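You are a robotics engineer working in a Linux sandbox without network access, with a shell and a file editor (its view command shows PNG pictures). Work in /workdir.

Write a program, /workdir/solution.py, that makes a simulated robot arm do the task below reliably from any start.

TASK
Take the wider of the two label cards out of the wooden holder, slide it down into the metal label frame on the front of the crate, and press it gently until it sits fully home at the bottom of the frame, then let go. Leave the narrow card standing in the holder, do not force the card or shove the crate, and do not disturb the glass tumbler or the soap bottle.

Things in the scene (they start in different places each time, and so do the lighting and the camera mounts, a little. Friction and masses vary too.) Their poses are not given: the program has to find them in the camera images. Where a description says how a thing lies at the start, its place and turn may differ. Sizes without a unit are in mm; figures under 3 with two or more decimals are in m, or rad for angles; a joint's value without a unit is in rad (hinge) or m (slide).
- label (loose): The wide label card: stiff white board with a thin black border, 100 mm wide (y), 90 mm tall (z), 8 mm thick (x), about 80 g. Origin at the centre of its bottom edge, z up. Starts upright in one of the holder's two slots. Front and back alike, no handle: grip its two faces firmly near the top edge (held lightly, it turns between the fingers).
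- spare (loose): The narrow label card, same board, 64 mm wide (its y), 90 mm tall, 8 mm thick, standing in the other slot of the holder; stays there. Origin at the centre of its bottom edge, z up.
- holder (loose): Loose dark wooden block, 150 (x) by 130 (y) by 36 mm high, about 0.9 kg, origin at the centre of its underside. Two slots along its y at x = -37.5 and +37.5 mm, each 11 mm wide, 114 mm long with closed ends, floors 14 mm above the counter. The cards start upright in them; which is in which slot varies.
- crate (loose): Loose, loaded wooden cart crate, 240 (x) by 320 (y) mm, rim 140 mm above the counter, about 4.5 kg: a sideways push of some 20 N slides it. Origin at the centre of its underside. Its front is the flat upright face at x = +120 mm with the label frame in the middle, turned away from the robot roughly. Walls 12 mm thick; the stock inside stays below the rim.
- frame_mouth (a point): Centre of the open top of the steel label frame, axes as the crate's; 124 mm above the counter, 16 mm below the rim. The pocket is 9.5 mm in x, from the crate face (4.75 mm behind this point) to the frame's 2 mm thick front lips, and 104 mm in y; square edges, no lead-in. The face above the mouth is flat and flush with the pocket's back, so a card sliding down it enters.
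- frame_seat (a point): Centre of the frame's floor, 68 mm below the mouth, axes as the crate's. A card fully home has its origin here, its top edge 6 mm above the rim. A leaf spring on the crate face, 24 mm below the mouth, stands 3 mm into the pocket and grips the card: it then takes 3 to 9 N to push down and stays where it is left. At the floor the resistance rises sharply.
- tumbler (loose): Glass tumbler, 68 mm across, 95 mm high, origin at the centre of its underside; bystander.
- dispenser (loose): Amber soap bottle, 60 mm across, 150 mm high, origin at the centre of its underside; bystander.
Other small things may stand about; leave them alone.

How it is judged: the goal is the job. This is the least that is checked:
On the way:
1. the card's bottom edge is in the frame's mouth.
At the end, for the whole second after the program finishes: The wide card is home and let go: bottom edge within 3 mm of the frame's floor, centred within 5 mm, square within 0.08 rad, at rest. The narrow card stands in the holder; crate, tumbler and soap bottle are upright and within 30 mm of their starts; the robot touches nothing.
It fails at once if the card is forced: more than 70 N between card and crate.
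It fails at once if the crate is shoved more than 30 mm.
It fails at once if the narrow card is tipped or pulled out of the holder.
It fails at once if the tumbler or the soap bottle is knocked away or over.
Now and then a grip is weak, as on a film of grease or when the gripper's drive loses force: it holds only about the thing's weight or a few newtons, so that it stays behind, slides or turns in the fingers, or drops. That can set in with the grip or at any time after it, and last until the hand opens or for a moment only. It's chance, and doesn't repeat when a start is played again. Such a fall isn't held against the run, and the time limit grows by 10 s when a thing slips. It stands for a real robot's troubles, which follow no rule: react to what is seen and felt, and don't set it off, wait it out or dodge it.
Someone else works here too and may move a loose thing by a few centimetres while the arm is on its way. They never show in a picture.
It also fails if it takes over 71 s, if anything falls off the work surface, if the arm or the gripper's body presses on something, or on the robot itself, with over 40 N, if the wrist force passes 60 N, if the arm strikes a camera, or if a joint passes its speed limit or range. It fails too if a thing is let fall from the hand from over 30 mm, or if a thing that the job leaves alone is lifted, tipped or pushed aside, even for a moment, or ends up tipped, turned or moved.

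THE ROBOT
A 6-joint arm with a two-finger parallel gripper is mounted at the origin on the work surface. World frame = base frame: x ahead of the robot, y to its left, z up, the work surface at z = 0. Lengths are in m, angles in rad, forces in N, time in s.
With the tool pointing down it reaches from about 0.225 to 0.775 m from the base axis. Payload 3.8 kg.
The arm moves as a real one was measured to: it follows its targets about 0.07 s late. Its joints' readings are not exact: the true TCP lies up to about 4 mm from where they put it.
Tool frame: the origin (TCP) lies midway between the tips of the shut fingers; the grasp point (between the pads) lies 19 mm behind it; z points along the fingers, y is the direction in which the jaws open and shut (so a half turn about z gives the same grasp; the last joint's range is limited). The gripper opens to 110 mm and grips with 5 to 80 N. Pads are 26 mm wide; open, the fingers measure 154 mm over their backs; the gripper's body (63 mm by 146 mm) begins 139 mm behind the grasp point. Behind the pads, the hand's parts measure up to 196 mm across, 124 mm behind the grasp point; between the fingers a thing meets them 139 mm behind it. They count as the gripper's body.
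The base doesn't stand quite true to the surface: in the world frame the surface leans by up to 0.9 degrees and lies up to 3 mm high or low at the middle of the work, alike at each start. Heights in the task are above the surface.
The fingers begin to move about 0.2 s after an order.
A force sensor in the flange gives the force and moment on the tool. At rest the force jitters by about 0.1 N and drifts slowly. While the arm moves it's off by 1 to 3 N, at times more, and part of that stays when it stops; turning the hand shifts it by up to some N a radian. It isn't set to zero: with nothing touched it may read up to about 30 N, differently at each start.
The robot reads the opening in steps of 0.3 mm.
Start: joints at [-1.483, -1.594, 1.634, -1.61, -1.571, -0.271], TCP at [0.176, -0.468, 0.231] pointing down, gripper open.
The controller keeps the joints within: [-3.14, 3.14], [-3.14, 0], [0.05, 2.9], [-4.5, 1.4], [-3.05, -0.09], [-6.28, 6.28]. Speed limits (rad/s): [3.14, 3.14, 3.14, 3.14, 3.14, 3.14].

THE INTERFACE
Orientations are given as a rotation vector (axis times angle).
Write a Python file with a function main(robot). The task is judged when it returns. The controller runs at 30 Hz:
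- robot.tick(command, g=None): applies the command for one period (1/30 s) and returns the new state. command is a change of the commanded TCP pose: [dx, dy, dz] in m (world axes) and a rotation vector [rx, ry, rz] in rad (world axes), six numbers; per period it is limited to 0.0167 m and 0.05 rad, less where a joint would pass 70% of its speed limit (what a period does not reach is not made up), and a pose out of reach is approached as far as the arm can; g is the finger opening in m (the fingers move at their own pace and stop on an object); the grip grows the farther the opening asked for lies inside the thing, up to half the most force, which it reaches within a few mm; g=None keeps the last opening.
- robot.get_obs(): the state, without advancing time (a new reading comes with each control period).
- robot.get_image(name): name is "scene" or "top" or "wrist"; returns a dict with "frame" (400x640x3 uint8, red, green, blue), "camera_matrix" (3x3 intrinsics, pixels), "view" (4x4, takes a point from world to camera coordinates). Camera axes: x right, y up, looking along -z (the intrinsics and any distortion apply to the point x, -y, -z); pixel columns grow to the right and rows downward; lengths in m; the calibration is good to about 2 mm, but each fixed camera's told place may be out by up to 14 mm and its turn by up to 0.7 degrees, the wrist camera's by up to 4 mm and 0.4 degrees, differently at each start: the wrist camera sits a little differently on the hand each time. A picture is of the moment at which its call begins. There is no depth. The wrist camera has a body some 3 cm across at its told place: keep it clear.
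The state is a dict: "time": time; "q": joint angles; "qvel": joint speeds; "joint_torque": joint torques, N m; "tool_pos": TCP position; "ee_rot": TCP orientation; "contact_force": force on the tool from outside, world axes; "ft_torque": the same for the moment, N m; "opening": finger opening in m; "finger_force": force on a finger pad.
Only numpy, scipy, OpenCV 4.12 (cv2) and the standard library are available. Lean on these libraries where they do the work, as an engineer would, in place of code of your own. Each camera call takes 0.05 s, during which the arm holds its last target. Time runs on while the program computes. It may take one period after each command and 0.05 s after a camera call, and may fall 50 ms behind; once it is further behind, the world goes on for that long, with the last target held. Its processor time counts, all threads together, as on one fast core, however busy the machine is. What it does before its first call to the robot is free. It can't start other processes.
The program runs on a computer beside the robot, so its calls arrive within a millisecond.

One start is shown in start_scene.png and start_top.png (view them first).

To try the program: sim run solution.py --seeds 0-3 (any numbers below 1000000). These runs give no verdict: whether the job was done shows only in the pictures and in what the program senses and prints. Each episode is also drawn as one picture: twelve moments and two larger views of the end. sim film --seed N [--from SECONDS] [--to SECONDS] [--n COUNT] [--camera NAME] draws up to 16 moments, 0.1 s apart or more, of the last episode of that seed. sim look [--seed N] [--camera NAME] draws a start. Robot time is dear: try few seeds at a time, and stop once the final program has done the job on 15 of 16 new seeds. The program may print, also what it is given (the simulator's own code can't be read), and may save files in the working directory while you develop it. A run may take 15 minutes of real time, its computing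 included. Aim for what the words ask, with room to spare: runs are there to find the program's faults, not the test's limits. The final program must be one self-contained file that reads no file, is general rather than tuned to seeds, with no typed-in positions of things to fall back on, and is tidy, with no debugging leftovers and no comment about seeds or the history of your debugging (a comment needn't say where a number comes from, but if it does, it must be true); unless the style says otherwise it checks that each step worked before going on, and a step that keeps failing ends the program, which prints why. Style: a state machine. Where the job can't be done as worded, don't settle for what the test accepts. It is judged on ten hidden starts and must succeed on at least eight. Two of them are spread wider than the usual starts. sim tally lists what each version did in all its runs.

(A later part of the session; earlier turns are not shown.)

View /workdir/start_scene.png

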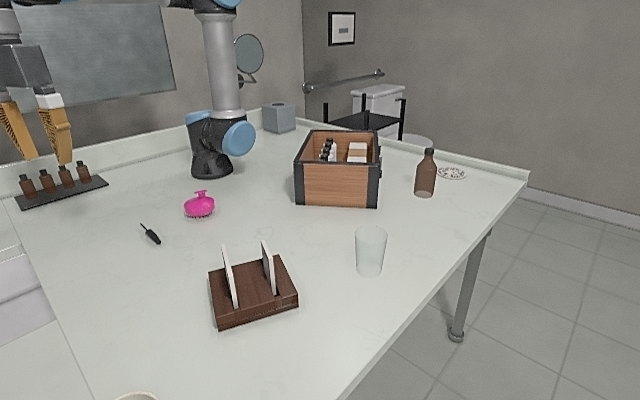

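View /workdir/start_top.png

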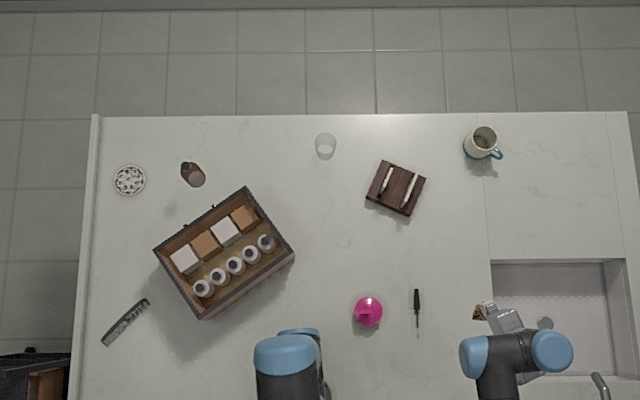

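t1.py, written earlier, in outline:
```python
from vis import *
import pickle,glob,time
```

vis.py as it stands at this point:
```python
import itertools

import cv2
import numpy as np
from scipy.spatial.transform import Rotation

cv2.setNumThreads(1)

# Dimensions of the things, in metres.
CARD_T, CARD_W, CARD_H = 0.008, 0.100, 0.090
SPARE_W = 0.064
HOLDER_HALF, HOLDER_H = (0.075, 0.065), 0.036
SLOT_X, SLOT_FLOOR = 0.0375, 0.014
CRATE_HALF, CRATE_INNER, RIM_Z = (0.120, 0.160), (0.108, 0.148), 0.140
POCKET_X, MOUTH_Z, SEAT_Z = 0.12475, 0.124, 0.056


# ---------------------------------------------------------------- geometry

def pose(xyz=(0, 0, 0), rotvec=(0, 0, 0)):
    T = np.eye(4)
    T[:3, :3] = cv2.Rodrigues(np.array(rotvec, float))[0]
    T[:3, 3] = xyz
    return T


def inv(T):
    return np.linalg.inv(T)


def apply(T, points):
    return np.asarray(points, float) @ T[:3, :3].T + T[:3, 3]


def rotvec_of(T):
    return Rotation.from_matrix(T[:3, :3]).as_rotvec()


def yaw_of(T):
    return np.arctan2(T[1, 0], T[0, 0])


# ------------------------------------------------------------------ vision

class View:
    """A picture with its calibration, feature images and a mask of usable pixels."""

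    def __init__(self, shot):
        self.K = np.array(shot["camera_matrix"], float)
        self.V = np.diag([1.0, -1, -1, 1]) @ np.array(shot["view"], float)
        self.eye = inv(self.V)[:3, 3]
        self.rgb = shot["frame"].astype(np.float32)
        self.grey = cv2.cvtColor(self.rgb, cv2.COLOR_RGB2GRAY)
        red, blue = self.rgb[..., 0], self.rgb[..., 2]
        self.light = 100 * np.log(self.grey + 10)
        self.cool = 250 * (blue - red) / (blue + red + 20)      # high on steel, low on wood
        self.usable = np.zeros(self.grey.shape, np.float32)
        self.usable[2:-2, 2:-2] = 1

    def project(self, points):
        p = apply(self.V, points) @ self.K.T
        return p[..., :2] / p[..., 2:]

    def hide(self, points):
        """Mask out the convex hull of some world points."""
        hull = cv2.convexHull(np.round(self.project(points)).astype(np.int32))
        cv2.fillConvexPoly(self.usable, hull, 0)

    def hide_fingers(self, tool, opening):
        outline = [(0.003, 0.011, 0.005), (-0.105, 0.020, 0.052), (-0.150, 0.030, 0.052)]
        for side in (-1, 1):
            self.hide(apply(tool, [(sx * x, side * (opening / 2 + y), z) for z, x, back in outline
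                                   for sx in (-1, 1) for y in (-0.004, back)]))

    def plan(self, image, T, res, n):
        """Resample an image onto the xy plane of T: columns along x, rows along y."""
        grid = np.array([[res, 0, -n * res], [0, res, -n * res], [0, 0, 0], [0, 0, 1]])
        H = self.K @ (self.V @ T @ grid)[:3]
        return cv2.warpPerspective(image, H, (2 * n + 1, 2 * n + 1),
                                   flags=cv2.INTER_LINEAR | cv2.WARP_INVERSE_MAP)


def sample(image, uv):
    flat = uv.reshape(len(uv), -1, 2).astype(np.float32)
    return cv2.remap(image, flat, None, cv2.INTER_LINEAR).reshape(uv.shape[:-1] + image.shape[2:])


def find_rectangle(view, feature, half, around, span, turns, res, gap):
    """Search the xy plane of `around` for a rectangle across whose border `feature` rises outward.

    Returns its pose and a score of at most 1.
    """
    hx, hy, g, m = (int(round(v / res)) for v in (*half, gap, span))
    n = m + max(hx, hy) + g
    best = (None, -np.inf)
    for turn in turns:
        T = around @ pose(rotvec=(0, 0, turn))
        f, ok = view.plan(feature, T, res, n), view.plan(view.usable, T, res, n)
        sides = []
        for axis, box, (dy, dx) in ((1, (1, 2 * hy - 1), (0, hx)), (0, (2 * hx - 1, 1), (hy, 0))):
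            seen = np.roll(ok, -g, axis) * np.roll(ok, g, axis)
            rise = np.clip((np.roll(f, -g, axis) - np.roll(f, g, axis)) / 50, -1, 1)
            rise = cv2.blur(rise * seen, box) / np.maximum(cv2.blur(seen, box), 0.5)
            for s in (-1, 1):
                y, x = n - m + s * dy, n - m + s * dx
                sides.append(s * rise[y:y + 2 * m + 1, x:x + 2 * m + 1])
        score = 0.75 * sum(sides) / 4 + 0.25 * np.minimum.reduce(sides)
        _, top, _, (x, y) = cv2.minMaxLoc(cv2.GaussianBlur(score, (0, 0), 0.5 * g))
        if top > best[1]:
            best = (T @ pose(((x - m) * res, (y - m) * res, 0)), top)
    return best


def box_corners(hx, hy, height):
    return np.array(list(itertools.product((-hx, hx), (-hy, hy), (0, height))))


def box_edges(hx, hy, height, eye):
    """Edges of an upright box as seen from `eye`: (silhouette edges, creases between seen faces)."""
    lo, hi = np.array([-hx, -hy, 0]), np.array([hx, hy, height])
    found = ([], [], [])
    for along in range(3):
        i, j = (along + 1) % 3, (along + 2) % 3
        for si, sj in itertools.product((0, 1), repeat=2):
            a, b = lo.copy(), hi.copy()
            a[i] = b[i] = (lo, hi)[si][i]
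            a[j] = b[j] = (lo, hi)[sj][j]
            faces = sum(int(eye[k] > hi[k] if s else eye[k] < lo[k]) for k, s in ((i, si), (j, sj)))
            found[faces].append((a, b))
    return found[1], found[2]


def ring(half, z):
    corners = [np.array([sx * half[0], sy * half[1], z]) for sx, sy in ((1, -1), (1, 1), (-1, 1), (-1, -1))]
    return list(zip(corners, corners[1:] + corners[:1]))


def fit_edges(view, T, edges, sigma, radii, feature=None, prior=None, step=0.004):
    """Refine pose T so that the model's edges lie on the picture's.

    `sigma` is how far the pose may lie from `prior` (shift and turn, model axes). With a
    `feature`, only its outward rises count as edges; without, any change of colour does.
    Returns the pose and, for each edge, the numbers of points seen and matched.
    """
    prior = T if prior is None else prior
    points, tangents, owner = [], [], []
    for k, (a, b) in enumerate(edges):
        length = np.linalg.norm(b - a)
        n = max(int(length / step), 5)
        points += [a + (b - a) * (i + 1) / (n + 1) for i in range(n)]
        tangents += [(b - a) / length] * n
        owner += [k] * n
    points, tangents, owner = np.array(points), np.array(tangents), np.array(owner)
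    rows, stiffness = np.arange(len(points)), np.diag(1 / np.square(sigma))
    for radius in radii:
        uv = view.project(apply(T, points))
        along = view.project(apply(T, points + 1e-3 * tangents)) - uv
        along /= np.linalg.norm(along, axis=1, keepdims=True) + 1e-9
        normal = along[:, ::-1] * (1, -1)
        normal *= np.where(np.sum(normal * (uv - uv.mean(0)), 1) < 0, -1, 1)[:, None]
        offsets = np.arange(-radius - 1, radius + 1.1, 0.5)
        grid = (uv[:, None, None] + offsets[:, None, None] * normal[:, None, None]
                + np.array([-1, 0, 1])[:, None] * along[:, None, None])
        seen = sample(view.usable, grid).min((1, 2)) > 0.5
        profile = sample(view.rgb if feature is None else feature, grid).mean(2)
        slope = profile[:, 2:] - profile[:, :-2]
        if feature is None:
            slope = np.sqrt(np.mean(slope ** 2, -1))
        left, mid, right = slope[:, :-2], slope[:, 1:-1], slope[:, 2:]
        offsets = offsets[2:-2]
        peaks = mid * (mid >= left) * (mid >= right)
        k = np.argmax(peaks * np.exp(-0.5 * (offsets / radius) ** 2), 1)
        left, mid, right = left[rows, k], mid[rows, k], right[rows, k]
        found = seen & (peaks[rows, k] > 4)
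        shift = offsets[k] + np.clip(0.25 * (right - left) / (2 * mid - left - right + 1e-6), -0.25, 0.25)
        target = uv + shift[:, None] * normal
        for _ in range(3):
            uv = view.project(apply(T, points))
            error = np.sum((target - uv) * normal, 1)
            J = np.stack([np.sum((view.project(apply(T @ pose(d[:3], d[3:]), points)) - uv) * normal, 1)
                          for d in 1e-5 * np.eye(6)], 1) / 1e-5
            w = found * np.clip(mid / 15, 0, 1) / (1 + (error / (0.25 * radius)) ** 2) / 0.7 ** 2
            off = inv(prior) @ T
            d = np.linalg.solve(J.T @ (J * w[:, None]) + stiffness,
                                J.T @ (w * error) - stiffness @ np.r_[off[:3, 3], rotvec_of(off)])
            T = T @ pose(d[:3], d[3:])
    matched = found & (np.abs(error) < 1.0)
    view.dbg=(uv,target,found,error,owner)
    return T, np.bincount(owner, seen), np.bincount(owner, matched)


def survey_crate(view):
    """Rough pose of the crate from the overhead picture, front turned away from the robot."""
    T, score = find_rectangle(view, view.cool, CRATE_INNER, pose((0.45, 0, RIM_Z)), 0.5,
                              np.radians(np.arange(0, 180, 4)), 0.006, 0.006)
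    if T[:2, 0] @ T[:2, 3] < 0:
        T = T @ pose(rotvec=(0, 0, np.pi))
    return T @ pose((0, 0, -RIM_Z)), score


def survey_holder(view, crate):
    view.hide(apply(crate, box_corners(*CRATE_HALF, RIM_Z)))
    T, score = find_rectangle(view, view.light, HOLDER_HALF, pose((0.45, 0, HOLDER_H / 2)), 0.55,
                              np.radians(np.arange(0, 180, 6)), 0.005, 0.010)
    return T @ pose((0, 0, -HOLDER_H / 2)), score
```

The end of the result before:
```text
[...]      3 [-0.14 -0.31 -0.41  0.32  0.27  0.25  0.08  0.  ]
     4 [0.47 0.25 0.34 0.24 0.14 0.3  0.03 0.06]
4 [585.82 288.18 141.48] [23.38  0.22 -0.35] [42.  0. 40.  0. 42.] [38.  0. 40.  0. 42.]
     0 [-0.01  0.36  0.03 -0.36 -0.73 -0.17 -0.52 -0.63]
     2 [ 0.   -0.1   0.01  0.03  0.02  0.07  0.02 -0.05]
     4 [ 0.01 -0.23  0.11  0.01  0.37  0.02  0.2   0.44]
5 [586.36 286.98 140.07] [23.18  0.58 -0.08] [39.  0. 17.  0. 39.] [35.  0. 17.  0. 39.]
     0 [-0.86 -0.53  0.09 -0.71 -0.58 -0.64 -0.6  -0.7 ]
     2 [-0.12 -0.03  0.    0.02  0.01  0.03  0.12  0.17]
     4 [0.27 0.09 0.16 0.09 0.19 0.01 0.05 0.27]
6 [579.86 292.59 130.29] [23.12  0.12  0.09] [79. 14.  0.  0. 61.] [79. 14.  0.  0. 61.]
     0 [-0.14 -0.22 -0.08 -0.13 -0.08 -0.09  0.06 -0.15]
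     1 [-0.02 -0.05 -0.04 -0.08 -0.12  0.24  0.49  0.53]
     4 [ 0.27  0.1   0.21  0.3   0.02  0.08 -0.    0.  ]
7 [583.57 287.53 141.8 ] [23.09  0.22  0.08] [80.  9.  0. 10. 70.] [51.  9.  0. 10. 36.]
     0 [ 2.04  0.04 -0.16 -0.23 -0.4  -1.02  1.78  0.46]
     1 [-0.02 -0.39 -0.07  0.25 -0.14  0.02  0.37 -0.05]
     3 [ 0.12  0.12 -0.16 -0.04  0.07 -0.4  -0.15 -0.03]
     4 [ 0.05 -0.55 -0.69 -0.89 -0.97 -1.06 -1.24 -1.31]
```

```bash
cd /workdir; cat > arm.py <<'E'


# ------------------------------------------------------------------ motion

DT = 1 / 30


class Arm:
    """Cartesian moves on top of the incremental interface, with a tared force reading."""

    def __init__(self, robot):
        self.robot = robot
        self.obs = robot.get_obs()
        self.target = self.tool
        self.bias = np.array(self.obs["contact_force"])

    @property
    def tool(self):
        return pose(self.obs["tool_pos"], self.obs["ee_rot"])

    @property
    def force(self):
        return self.obs["contact_force"] - self.bias

    @property
    def opening(self):
        return self.obs["opening"]

    def step(self, shift=(0, 0, 0), turn=(0, 0, 0), grip=None):
        self.obs = self.robot.tick(np.r_[shift, turn].astype(float), grip)
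        position = self.target[:3, 3] + shift
        self.target = pose(rotvec=turn) @ self.target
        self.target[:3, 3] = position

    def wait(self, seconds, grip=None):
        for _ in range(round(seconds / DT)):
            self.step(grip=grip)

    def tare(self):
        readings = []
        for _ in range(4):
            self.step()
            readings.append(self.obs["contact_force"])
        self.bias = np.mean(readings, 0)

    def set_jaws(self, opening):
        """Order an opening and wait until the fingers have stopped."""
        self.wait(0.3, opening)
        for _ in range(20):
            before = self.opening
            self.wait(0.1)
            if abs(self.opening - before) < 0.0002:
                break

    def move(self, goal, speed=0.35, grip=None, stop=None):
        """Move straight to `goal` and settle. Returns False if `stop` cut the move short."""
        for _ in range(3):
            shift, turn = goal[:3, 3] - self.target[:3, 3], rotvec_of(goal @ inv(self.target))
            distance, angle = np.linalg.norm(shift), np.linalg.norm(turn)
            seconds = max(1.5 * distance / speed, 1.5 * angle / 1.3, np.sqrt(6 * distance / 1.5), 0.15)
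            t = np.linspace(0, 1, int(np.ceil(seconds / DT)) + 1)
            for share in np.diff(t * t * (3 - 2 * t)):
                self.step(shift * share, turn * share, grip)
                if stop and stop():
                    return False
            self.wait(0.2)
            miss = inv(goal) @ self.tool
            if np.linalg.norm(miss[:3, 3]) < 0.001 and np.linalg.norm(rotvec_of(miss)) < 0.004:
                return True
            self.wait(0.2)
            self.target, speed = self.tool, speed / 2
        raise RuntimeError("the arm cannot reach its goal")

    def look(self, camera="wrist"):
        view = View(self.robot.get_image(camera))
        view.hide_fingers(self.tool, self.opening)
        return view
E
cat > wrap.py <<'E'


_main = main
def main(robot):
    import pickle, time, traceback
    np.set_printoptions(precision=2,suppress=True,linewidth=200)
    class W:
        log=[];pics=[]
        def tick(s,c,g=None):
            o=robot.tick(c,g); s.log.append((o,np.array(c),g)); return o
        def get_obs(s): return robot.get_obs()
        def get_image(s,n):
            o=robot.get_obs(); d=robot.get_image(n); s.pics.append((n,o,d)); return d
    w=W()
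    f='data/run_%d.pkl'%(int(time.time()*1000)%10**8); print('LOG',f)
    try: _main(w)
    except Exception: traceback.print_exc()
    finally: pickle.dump((w.pics,w.log),open(f,'wb'))
E
cat > p2b.py <<'E'

HAND=np.array([[0,1,0,0],[1,0,0,0],[0,0,-1,0],[0,0,0,1.]])
def pr(n,T,*a): print(n,T[:3,3]*1e3,Rotation.from_matrix(T[:3,:3]).as_euler('xyz',degrees=True),*a)
def fit_card(v,T,sg,radii):
    s,c=box_edges(CARD_T/2,CARD_W/2,CARD_H,apply(inv(T),v.eye))
    return fit_edges(v,T,s+c,sg,radii,step=.003)
def main(robot):
    arm=Arm(robot); v=arm.look('top'); C,s=survey_crate(v); H,s2=survey_holder(v,C)
    def near(T,yaw): return T if np.cos(yaw_of(T)-yaw)>0 else T@pose(rotvec=(0,0,np.pi))
    H=near(H,0)
    arm.move(H@pose((-.02,.06,.21))@HAND,grip=.03)
    v=arm.look()
    f=cv2.morphologyEx(v.light,cv2.MORPH_OPEN,np.ones((25,25)))
    T,s=find_rectangle(v,v.light,HOLDER_HALF,H@pose((0,0,HOLDER_H)),.08,np.radians(np.arange(-90,90,3)),.0025,.005)
    H=near(T@pose((0,0,-HOLDER_H)),0)
    H,a,b=fit_edges(v,H,box_edges(*HOLDER_HALF,HOLDER_H,apply(inv(H),v.eye))[0],[.02,.02,.005,.01,.01,.1],(6,3,2),v.grey);pr('holder',H,s,a,b)
    r={(k,w):find_rectangle(v,-v.light,(CARD_T/2,w/2),H@pose((k*SLOT_X,0,SLOT_FLOOR+CARD_H)),.028,[0],.001,.002) for k in (-1,1) for w in (CARD_W,SPARE_W)}
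    print({k:round(x[1],2) for k,x in r.items()})
    k=max((-1,1),key=lambda k:r[k,CARD_W][1]+r[-k,SPARE_W][1])
    K=r[k,CARD_W][0]@pose((0,0,-CARD_H))
    K,a,b=fit_edges(v,K,ring((CARD_T/2,CARD_W/2),CARD_H),[.005,.005,.0002,.001,.001,.03],(3,2),-v.grey);pr('card',inv(H)@K,a,b)
    arm.move(K@pose((0,0,.11))@HAND); v=arm.look(); arm.tare()
    G=pose((0,0,.06))@HAND
    arm.move(K@G,.12);v=arm.look(); arm.set_jaws(0); print(arm.opening,arm.force,arm.obs['finger_force']);v=arm.look()
    arm.move(K@pose((0,0,.035))@G,.1);v=arm.look();arm.look('scene')
    T,a,b=fit_card(v,arm.tool@inv(G),[.004,.003,.002,.01,.005,.005],(6,3,2));pr('held',G@inv(arm.tool)@T,a,b)
    G0=G;G=inv(T)@arm.tool
    arm.move(K@pose((0,0,.17))@G)
    arm.move(C@pose((POCKET_X,-.045,.27))@HAND);v=arm.look()
    T,a,b=fit_card(v,arm.tool@inv(G),[.004,.003,.002,.01,.005,.005],(3,2));pr('held',G0@inv(arm.tool)@T,a,b)
    v.hide(apply(T,box_corners(.006,.052,.09)))
    T,s=find_rectangle(v,v.cool,CRATE_INNER,C@pose((0,0,RIM_Z)),.07,np.radians(np.arange(-16,17,2)),.002,.004)
    C=T@pose((0,0,-RIM_Z));E=ring(CRATE_HALF,RIM_Z)+ring(CRATE_INNER,RIM_Z)[:1]
    C,a,b=fit_edges(v,C,ring(CRATE_INNER,RIM_Z-.003),[.01,.01,.005,.01,.01,.05],(6,3),v.cool);pr('crate',C,s,a,b)
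    C,a,b=fit_edges(v,C,E,[.01,.01,.005,.01,.01,.05],(4,2,1.5));pr('crate',C,s,a,b)
    arm.move(C@pose((POCKET_X+.005,0,.15))@G);v=arm.look();arm.look('scene')
    arm.move(C@pose((POCKET_X+.004,0,.132))@G,.06);v=arm.look();arm.tare()
    R=C[:3,:3]
    def rep(): print(round(arm.obs['time'],2),(inv(C)@arm.tool@inv(G))[:3,3]*1e3,(inv(C)@arm.target@inv(G))[:3,3]*1e3,arm.force@R)
    for i in range(60):
        arm.step(R@(-.0002,0,0))
        if (arm.force@R)[0]>.5: rep()
        if (arm.force@R)[0]>2: break
    for i in range(150):
        f=arm.force@R; z=(inv(C)@arm.target)[2,3]
        if z<.144 or f[2]>(6 if z>.176 else 20): break
        arm.step(R@(np.clip((f[0]-(2 if z>.176 else 0))*2e-5,-2e-4,2e-4),f[1]*2e-5*(z<.176),-.0004 if z>.176 else -.0008))
        if i%2==0: rep()
    arm.wait(.2);rep();v=arm.look()
    if z>.16: return
    P=arm.target
    arm.set_jaws(.022);arm.move(P@pose((0,0,-.05)),.15);arm.look();arm.set_jaws(0);arm.move(P@pose((0,0,-.036)),.1);arm.tare()
    for i in range(150):
        arm.step(R@(0,0,-.0005))
        if i%4==0 or arm.force[2]>10:rep()
        if arm.force[2]>15: break
    for i in range(4): arm.step();rep()
    arm.move(P@pose((0,0,-.04)),.15,grip=.03);arm.look()
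    arm.move(P@pose((0,.04,-.08)),.15);arm.look()
E
cat vis.py arm.py p2b.py wrap.py > p2.py; sim run p2.py --seeds 1
```

```text
seed 1: ran (22.98 s, 0.07 s of it while the program computed)
  peaks (forces smoothed over 0.04 s; joint_speed as a share of its limit): {'wrist_N': 22.51, 'joint_speed': 0.24}
  printed:
    LOG data/run_88140573.pkl
    holder [ 606.91 -331.7    -0.01] [ 0.13 -0.1  42.63] 0.8717976212501526 [37. 37. 32. 32.] [37. 37. 32. 32.]
    {(-1, 0.1): 0.38, (-1, 0.064): 0.93, (1, 0.1): 0.76, (1, 0.064): 0.51}
    card [38.47  3.52 13.98] [-0.    0.   -0.08] [25.  5. 25.  5.] [25.  5. 24.  5.]
    0.0060479999999999996 [-1.18 -1.12 -0.06] 39.983764279115235
    held [2.45 0.47 0.57] [0.13 0.19 0.46] [ 5.  0. 18.  9. 30.  0.  5.  9. 30.] [ 5.  0. 17.  9. 30.  0.  5.  3.  6.]
    held [2.4  0.32 1.69] [0.22 0.21 0.79] [ 5.  0. 18.  9. 30.  0.  5.  9. 30.] [ 5.  0. 16.  9. 29.  0.  5.  4. 22.]
    crate [474.71 242.18   2.36] [ 1.87 -0.3  23.21] 0.30842325091362 [23.  0. 61. 54.] [22.  0. 33. 54.]
    crate [476.33 239.96   3.58] [ 0.25  0.05 23.02] 0.30842325091362 [24.  0. 64. 60. 23.] [20.  0. 64. 60. 23.]
    11.85 [123.53   0.01 131.91] [123.15   0.   132.  ] [ 0.54 -0.23  0.06]
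    11.88 [123.41   0.01 131.94] [122.95   0.   132.  ] [ 1.16 -0.03 -0.34]
    11.92 [123.28  -0.   131.96] [122.75   0.   132.  ] [ 1.7  -0.08 -0.5 ]
    11.95 [123.15  -0.   131.98] [122.55   0.   132.  ] [ 2.14 -0.45 -0.45]
    11.98 [123.02  -0.01 131.99] [122.55   0.   131.6 ] [ 2.49 -0.67 -0.68]
    12.05 [122.99   0.02 131.69] [122.58   0.   130.8 ] [ 2.5  -0.23  0.87]
    12.12 [123.     0.01 130.98] [122.6   0.  130. ] [2.71 0.07 0.62]
    12.18 [123.01   0.01 130.17] [122.63   0.   129.2 ] [2.46 0.09 0.88]
    12.25 [123.02   0.01 129.35] [122.65   0.   128.4 ] [2.51 0.4  0.93]
    12.32 [123.03   0.01 128.55] [122.67   0.   127.6 ] [ 2.26 -0.06  0.82]
    12.38 [123.04   0.01 127.73] [122.68   0.   126.8 ] [ 2.26 -0.1   0.68]
    12.45 [123.05   0.01 126.94] [122.69   0.   126.  ] [2.23 0.03 1.34]
    12.52 [123.06   0.01 126.14] [122.69   0.   125.2 ] [2.01 0.49 1.82]
    12.58 [123.07   0.01 125.34] [122.7   0.  124.4] [2.55 0.45 1.05]
    12.65 [123.08   0.   124.54] [122.72   0.   123.6 ] [2.39 0.45 1.59]
    12.72 [123.1    0.01 123.74] [122.73   0.   122.8 ] [1.75 0.15 1.56]
    12.78 [123.1    0.   122.94] [122.72   0.   122.  ] [1.88 0.31 1.19]
    12.85 [123.1    0.01 122.14] [122.73   0.   121.2 ] [2.6  0.32 1.08]
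    12.92 [123.11   0.   121.34] [122.75   0.   120.4 ] [2.59 0.15 1.34]
    12.98 [123.13   0.   120.55] [122.77   0.   119.6 ] [ 2.4  -0.37  1.03]
    13.05 [123.14   0.01 119.73] [122.78   0.   118.8 ] [2.04 0.23 1.24]
    13.12 [123.14   0.01 118.94] [122.78   0.   118.  ] [2.44 0.39 1.11]
    13.18 [123.16   0.01 118.14] [122.8   0.  117.2] [2.29 0.31 1.13]
    13.25 [123.17   0.01 117.34] [122.81   0.   116.4 ] [2.75 0.37 1.15]
    13.32 [123.22   0.01 116.4 ] [122.92   0.02 114.8 ] [2.55 0.49 1.2 ]
    13.38 [123.27   0.01 114.93] [123.02   0.02 113.2 ] [2.05 0.44 0.68]
    13.45 [123.33   0.02 113.3 ] [123.09   0.03 111.6 ] [ 1.48 -0.35  1.05]
    13.52 [123.37   0.03 111.68] [123.15   0.02 110.  ] [1.81 0.22 0.83]
    13.58 [123.41   0.02 110.06] [123.22   0.03 108.4 ] [0.96 0.11 0.64]
    13.65 [123.45   0.03 108.45] [123.26   0.03 106.8 ] [ 1.94 -0.11  0.34]
    13.72 [123.5    0.03 106.84] [123.34   0.02 105.2 ] [1.02 0.17 0.25]
    13.78 [123.59   0.03 105.26] [123.39   0.02 103.6 ] [ 1.63 -0.13  1.87]
    13.85 [123.82   0.   103.83] [123.47   0.01 102.  ] [2.64 0.27 1.59]
    13.92 [124.01  -0.02 102.32] [123.58   0.01 100.4 ] [2.15 0.24 2.49]
    13.98 [124.1   -0.03 100.74] [123.66   0.02  98.8 ] [2.24 0.32 2.99]
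    14.05 [124.16  -0.01  99.13] [123.75   0.02  97.2 ] [ 2.03 -0.44  2.9 ]
    14.12 [124.21  -0.02  97.49] [123.83   0.01  95.6 ] [ 2.1  -0.25  2.04]
    14.18 [124.25  -0.02  95.87] [123.92  -0.    94.  ] [ 2.49 -0.72  2.92]
    14.25 [124.31  -0.03  94.25] [124.    -0.02  92.4 ] [ 1.37 -0.25  3.06]
    14.32 [124.34  -0.03  92.62] [124.05  -0.02  90.8 ] [1.07 0.24 2.16]
    14.38 [124.37  -0.04  91.01] [124.09  -0.02  89.2 ] [ 0.78 -0.    2.54]
    14.45 [124.4   -0.03  89.41] [124.12  -0.02  87.6 ] [0.61 0.82 1.99]
    14.52 [124.42  -0.03  87.81] [124.15   0.01  86.  ] [0.82 0.56 2.21]
    14.58 [124.44  -0.01  86.21] [124.19   0.03  84.4 ] [0.94 0.56 2.14]
    14.78 [124.45   0.02  84.59] [124.19   0.03  84.4 ] [1.12 0.02 2.27]
    17.42 [124.07   0.11 120.38] [124.07   0.11 119.9 ] [-0.16  0.07  0.11]
    17.55 [124.08   0.11 118.91] [124.07   0.11 117.9 ] [ 0.09  0.02 -0.37]
    17.68 [124.06   0.11 116.89] [124.07   0.11 115.9 ] [-0.48  0.01 -0.  ]
    17.82 [124.06   0.11 114.88] [124.07   0.11 113.9 ] [-0.07  0.03  0.75]
    17.95 [124.16   0.11 113.09] [124.07   0.11 111.9 ] [-0.48  0.04  1.91]
    18.08 [124.16   0.11 111.09] [124.07   0.11 109.9 ] [-0.25 -0.23  1.99]
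    18.22 [124.16   0.11 109.1 ] [124.07   0.11 107.9 ] [-0.43 -0.54  2.63]
    18.35 [124.16   0.12 107.1 ] [124.07   0.11 105.9 ] [-0.37 -0.32  2.35]
    18.48 [124.15   0.11 105.09] [124.07   0.11 103.9 ] [-0.99 -0.15  2.32]
    18.62 [124.15   0.11 103.1 ] [124.07   0.11 101.9 ] [-0.36 -0.07  2.05]
    18.75 [124.15   0.11 101.09] [124.07   0.11  99.9 ] [-0.7  -0.55  2.5 ]
    18.88 [124.14   0.11  99.09] [124.07   0.11  97.9 ] [-0.78 -0.54  2.5 ]
    19.02 [124.14   0.1   97.09] [124.07   0.11  95.9 ] [-0.91 -0.49  2.19]
    19.15 [124.13   0.1   95.09] [124.07   0.11  93.9 ] [-1.14 -0.82  1.66]
    19.28 [124.13   0.1   93.09] [124.07   0.11  91.9 ] [-0.48 -0.5   1.89]
    19.42 [124.12   0.1   91.09] [124.07   0.11  89.9 ] [-0.69 -0.49  2.08]
    19.55 [124.11   0.1   89.09] [124.07   0.11  87.9 ] [-0.94 -0.45  1.9 ]
    19.68 [124.11   0.1   87.08] [124.07   0.11  85.9 ] [-1.85 -0.25  2.28]
    19.82 [124.11   0.1   85.08] [124.07   0.11  83.9 ] [-0.97 -0.7   2.2 ]
    19.95 [124.31   0.1   83.5 ] [124.07   0.11  81.9 ] [-3.67  0.14 11.51]
    19.98 [124.41   0.09  83.28] [124.07   0.11  81.4 ] [-5.18  0.37 14.78]
    20.02 [124.49   0.08  83.07] [124.07   0.11  80.9 ] [-6.17  0.36 17.86]
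    20.05 [124.57   0.07  82.89] [124.07   0.11  80.9 ] [-7.42  0.54 20.91]
    20.08 [124.62   0.07  82.82] [124.07   0.11  80.9 ] [-7.88  0.48 21.76]
    20.12 [124.64   0.07  82.83] [124.07   0.11  80.9 ] [-7.88  0.58 21.51]
    20.15 [124.65   0.06  82.85] [124.07   0.11  80.9 ] [-7.95  0.38 21.1 ]
seed 1 drawn, picture: /workdir/pics/film_4_1.png
1 run
```

```bash
cd /workdir; cat > sheet.py <<'E'
import pickle,cv2,numpy as np,sys
p,l=pickle.load(open(sys.argv[1],'rb'))
full=len(sys.argv)>2 and sys.argv[2]=='full'
t0,t1=(float(sys.argv[3]),float(sys.argv[4])) if len(sys.argv)>3 else (0,999)
im=[]
for i,(n,o,d) in enumerate(p):
    f=d['frame'][...,::-1].copy()
    if not t0<=o['time']<=t1: continue
    if not full:
        if n!='wrist': continue
        f=cv2.resize(f[120:260,300:390],None,fx=4,fy=4,interpolation=cv2.INTER_CUBIC)
    im.append(cv2.putText(f,'%d t=%.1f'%(i,o['time']),(5,20),0,.6,(0,0,255),2))
c=3 if full else 5
while len(im)%c: im.append(im[0]*0)
cv2.imwrite('m.png',np.vstack([np.hstack(im[i:i+c]) for i in range(0,len(im),c)]))
E
python3 sheet.py data/run_88140573.pkl
```

View /workdir/m.png

View /workdir/pics/film_4_1.png

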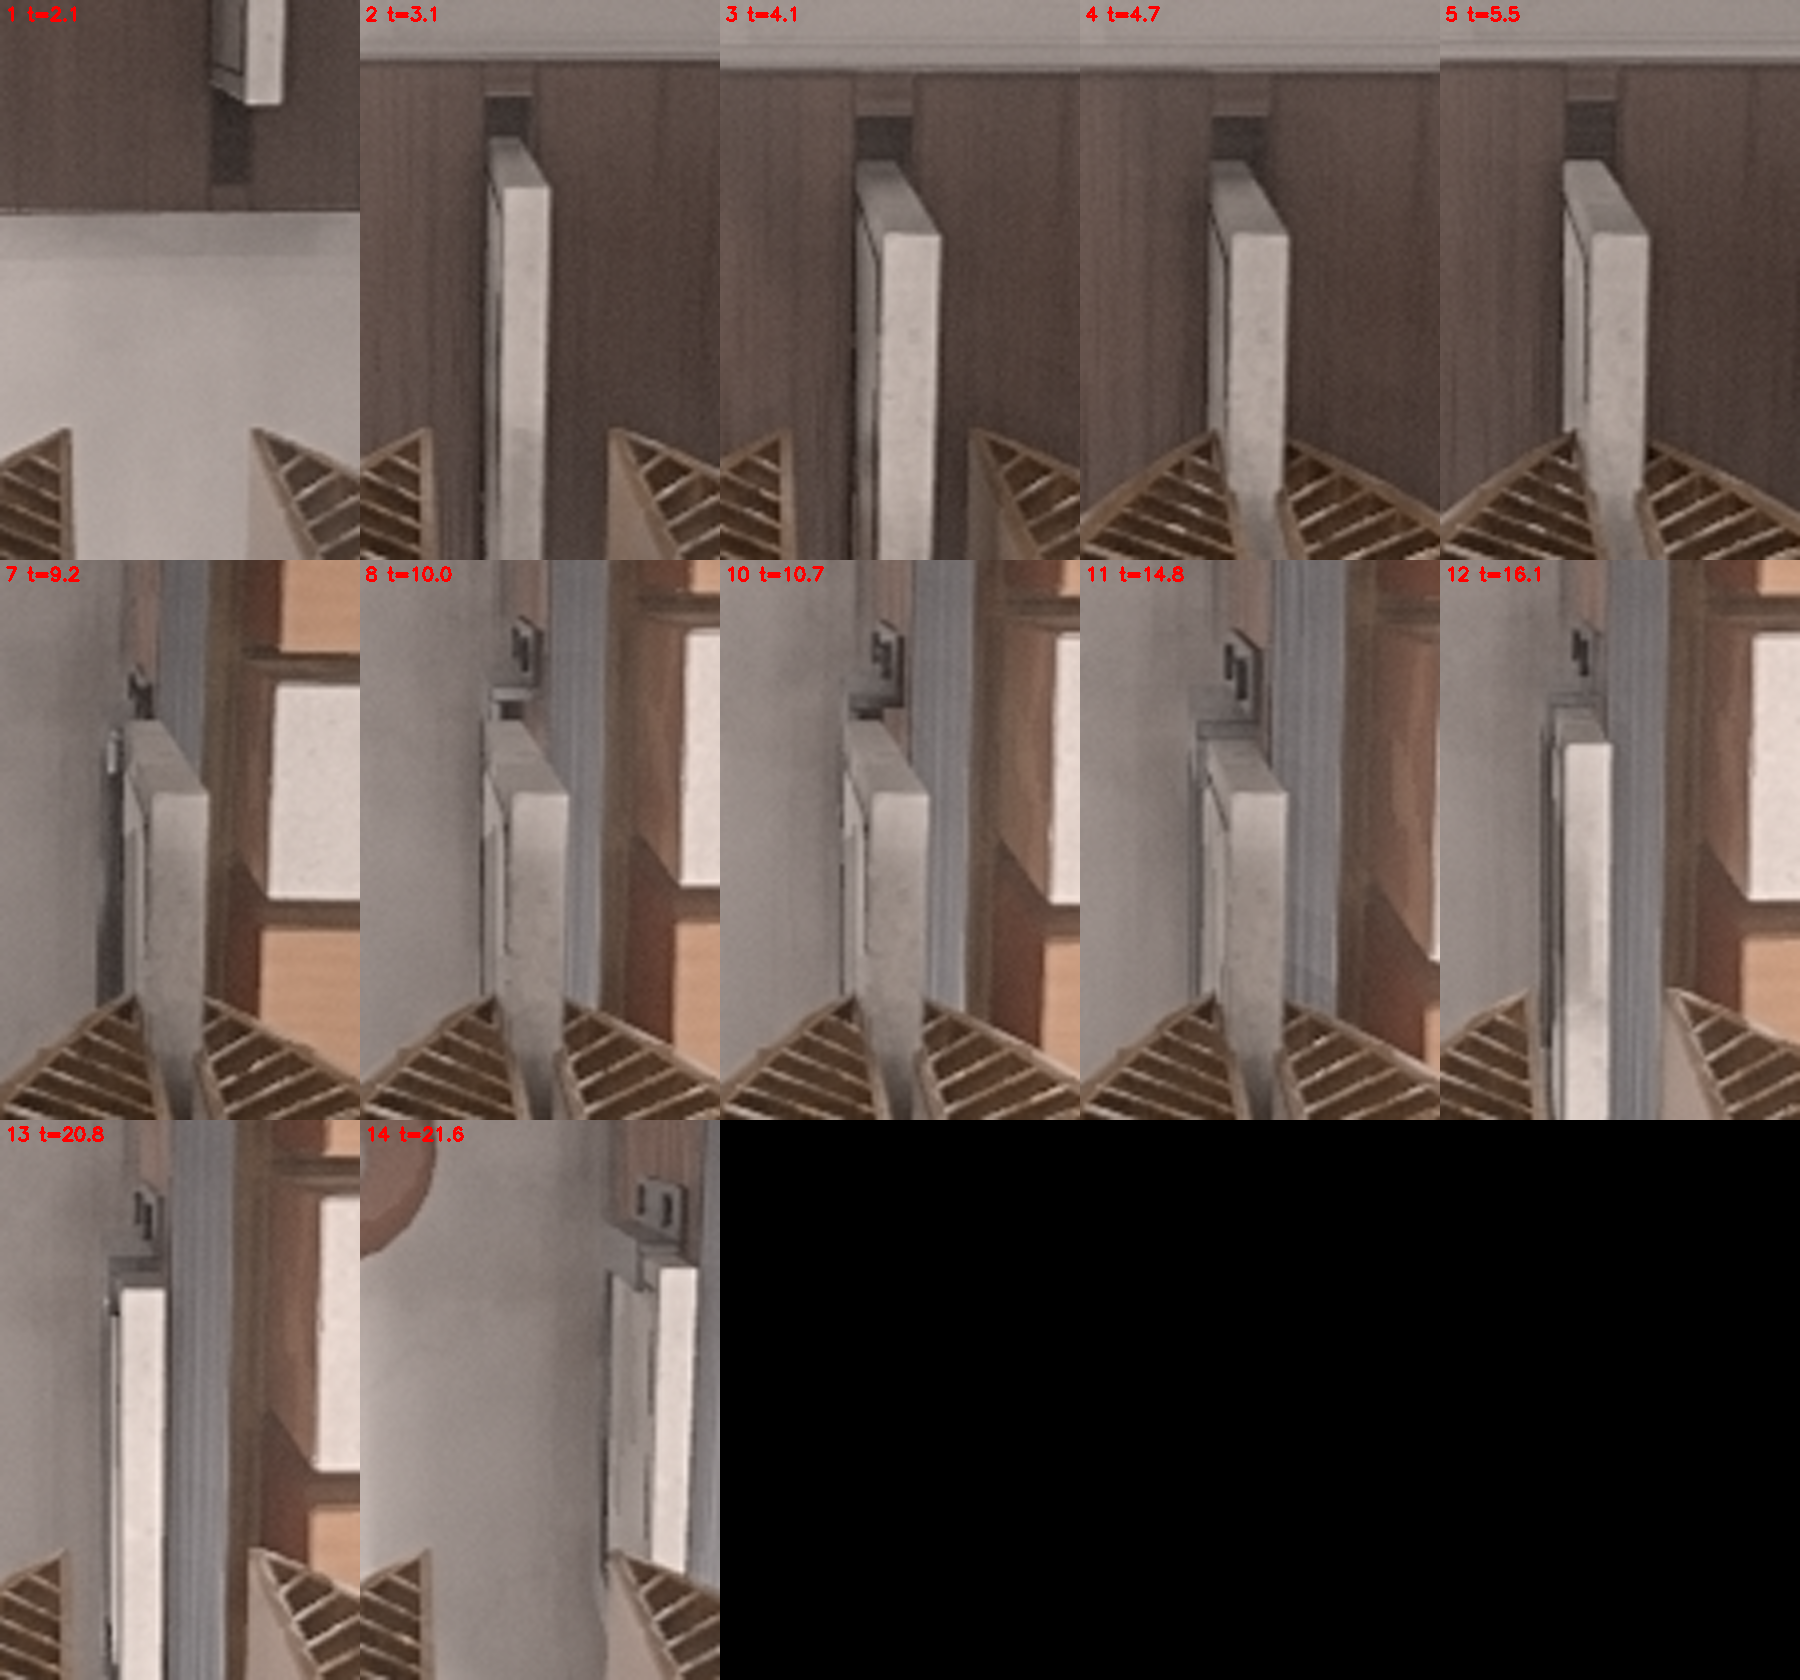

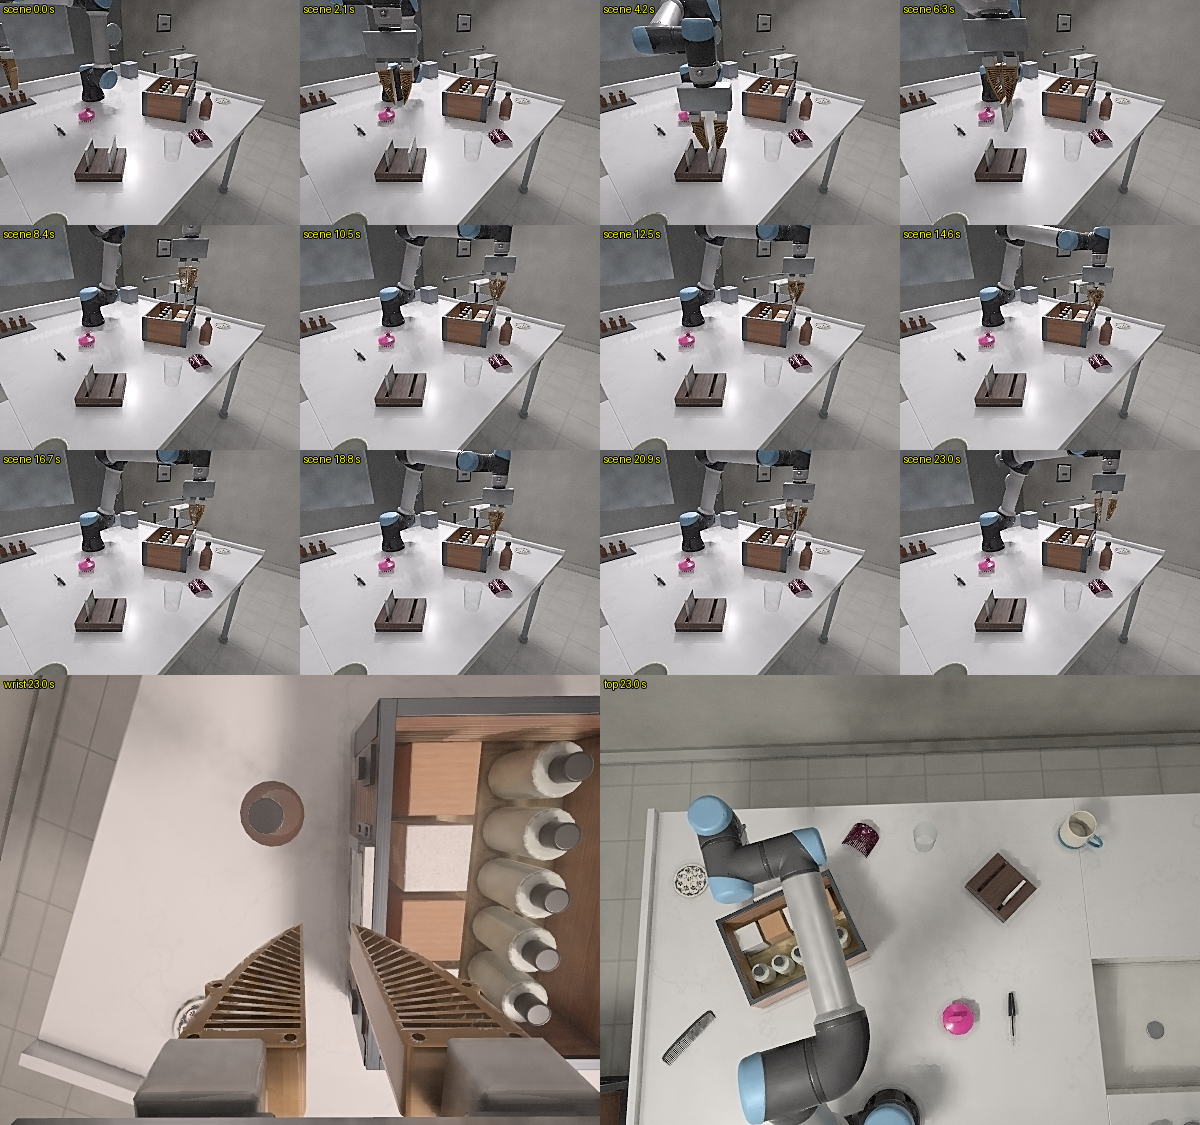

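```bash
cd /workdir; sed -i 's/outline = .*/outline = [(0.002, 0.009, 0.004), (-0.085, 0.016, 0.031), (-0.125, 0.020, 0.040), (-0.150, 0.022, 0.040)]/; s/for y in (-0.004, back)/for y in (-0.003, back)/' vis.py; cat > t4.py <<'E'
from t1 import *
p,l=pickle.load(open('data/run_88140573.pkl','rb'))
R=pose(rotvec=(0,0,np.radians(23)))[:3,:3]
b=[np.mean([o[k] for o,c,g in l if 10.8<o['time']<11.6],0) for k in ('contact_force','ft_torque')]
for o,c,g in l[::4]:
    if 11.4<o['time']<14.9: print(o['time'],(o['contact_force']-b[0])@R,1e3*(o['ft_torque']-b[1])@R,o['finger_force'],o['opening'])
HAND=np.array([[0,1,0,0],[1,0,0,0],[0,0,-1,0],[0,0,0,1.]]);G=pose((0,0,.06))@HAND
ims=[]
for i in (1,2,5,7,8,10,14,6,9):
    n,o,d=p[i];v=View(d);tool=pose(o['tool_pos'],o['ee_rot']);v.hide_fingers(tool,o['opening'])
    im=d['frame'][...,::-1].copy();im[v.usable==0,0]=255;ims.append(im)
    if i in (5,7,8,10):
        T=tool@inv(G);s,c=box_edges(CARD_T/2,CARD_W/2,CARD_H,apply(inv(T),v.eye))
        T,a,b=fit_edges(v,T,s+[e for e in c if e[0][0]!=e[1][0]],[.004,.003,.004,.02,.005,.01],(6,3,2),step=.003)
        T=G@inv(tool)@T;print(T[:3,3]*1e3,np.degrees(rotvec_of(T)),a,b)
cv2.imwrite('m.png',np.vstack([np.hstack(ims[i:i+3]) for i in (0,3,6)]))
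E
python3 t4.py
```

View /workdir/m.png

```text
11.45 [-0.02 -0.27 -0.15] [-1.57  1.69  2.26] 39.99576374133994 0.0060479999999999996
11.5833 [ 0.09 -0.07 -0.03] [ 0.64 -7.05 -7.52] 39.99561748377346 0.0060479999999999996
11.7167 [-0.2  -0.48 -0.12] [-3.24  5.2  -0.41] 39.99566747676454 0.0060479999999999996
11.85 [ 0.48 -0.2  -0.02] [  -6.82 -318.9    38.54] 39.99819027209014 0.0060479999999999996
11.9833 [ 2.43 -0.64 -0.76] [  -25.43 -1007.27   103.49] 40.00845969782404 0.0060479999999999996
12.1167 [2.65 0.09 0.54] [   13.65 -1020.39    99.76] 40.01011947426832 0.0060479999999999996
12.25 [2.46 0.42 0.85] [  17.6  -986.26   97.86] 40.010070778562294 0.0060479999999999996
12.3833 [ 2.2  -0.08  0.6 ] [  17.28 -952.67   99.58] 40.00999329752631 0.0060479999999999996
12.5167 [1.95 0.51 1.75] [  21.89 -945.15   95.2 ] 40.00999862786557 0.0060479999999999996
12.65 [2.33 0.47 1.51] [  15.29 -948.98  100.03] 40.010091359367834 0.0060479999999999996
12.7833 [1.82 0.33 1.11] [   8.8  -943.09  104.67] 40.00991927234736 0.0060479999999999996
12.9167 [2.53 0.18 1.26] [  18.17 -958.23  102.61] 40.01003868299449 0.0060479999999999996
13.05 [1.98 0.26 1.16] [   6.26 -922.24   94.03] 40.009907240619214 0.0060479999999999996
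13.1833 [2.23 0.33 1.05] [   6.41 -933.89   96.22] 40.009937260547304 0.0060479999999999996
13.3167 [2.49 0.51 1.12] [   7.63 -835.62   79.76] 40.008895639959974 0.0060479999999999996
13.45 [ 1.42 -0.32  0.97] [  -2.03 -753.56   71.5 ] 40.00653420949675 0.0060479999999999996
13.5833 [0.9  0.13 0.56] [  -3.74 -663.89   79.68] 40.004886720344075 0.0060479999999999996
13.7167 [0.97 0.19 0.17] [  -3.22 -583.61   70.89] 40.003287432537036 0.0060479999999999996
13.85 [2.58 0.3  1.51] [  -1.82 -964.62   12.35] 40.004411060217535 0.0060479999999999996
13.9833 [2.19 0.34 2.91] [  -4.46 -948.09   80.45] 40.00835623486509 0.0060479999999999996
14.1167 [ 2.04 -0.23  1.96] [   1.34 -827.47  121.14] 40.00993654666672 0.0060479999999999996
14.25 [ 1.31 -0.23  2.98] [  37.53 -635.85  128.17] 40.009692198364064 0.0060479999999999996
14.3833 [0.73 0.02 2.46] [   6.45 -529.22  139.15] 40.008542389010415 0.0060479999999999996
14.5167 [0.76 0.57 2.14] [  -3.01 -461.4   139.41] 40.007196128872806 0.0060479999999999996
14.65 [ 1.55 -0.15  1.74] [  -9.87 -660.05  117.16] 40.005885066893825 0.0060479999999999996
14.7833 [1.06 0.03 2.19] [   1.15 -441.91  130.27] 40.00583633327551 0.0060479999999999996
[ 2.15  0.68 -2.57] [-0.04  0.12  0.54] [ 5.  0. 19. 10. 30.  0.  5.] [ 5.  0. 18. 10. 30.  0.  5.]
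[ 2.12  0.82 -2.69] [0.03 0.07 0.63] [ 5.  0. 19. 10. 30.  0.  5.] [ 5.  0. 18. 10. 29.  0.  5.]
[ 2.18  0.92 -3.14] [0.13 0.17 0.48] [ 5.  0. 19. 10. 30.  0.  5.] [ 5.  0. 18.  9. 30.  0.  5.]
[ 2.01  0.83 -2.54] [0.1  0.08 0.81] [ 5.  0. 19. 10. 30.  0.  5.] [ 5.  0. 18.  8. 30.  0.  5.]
```

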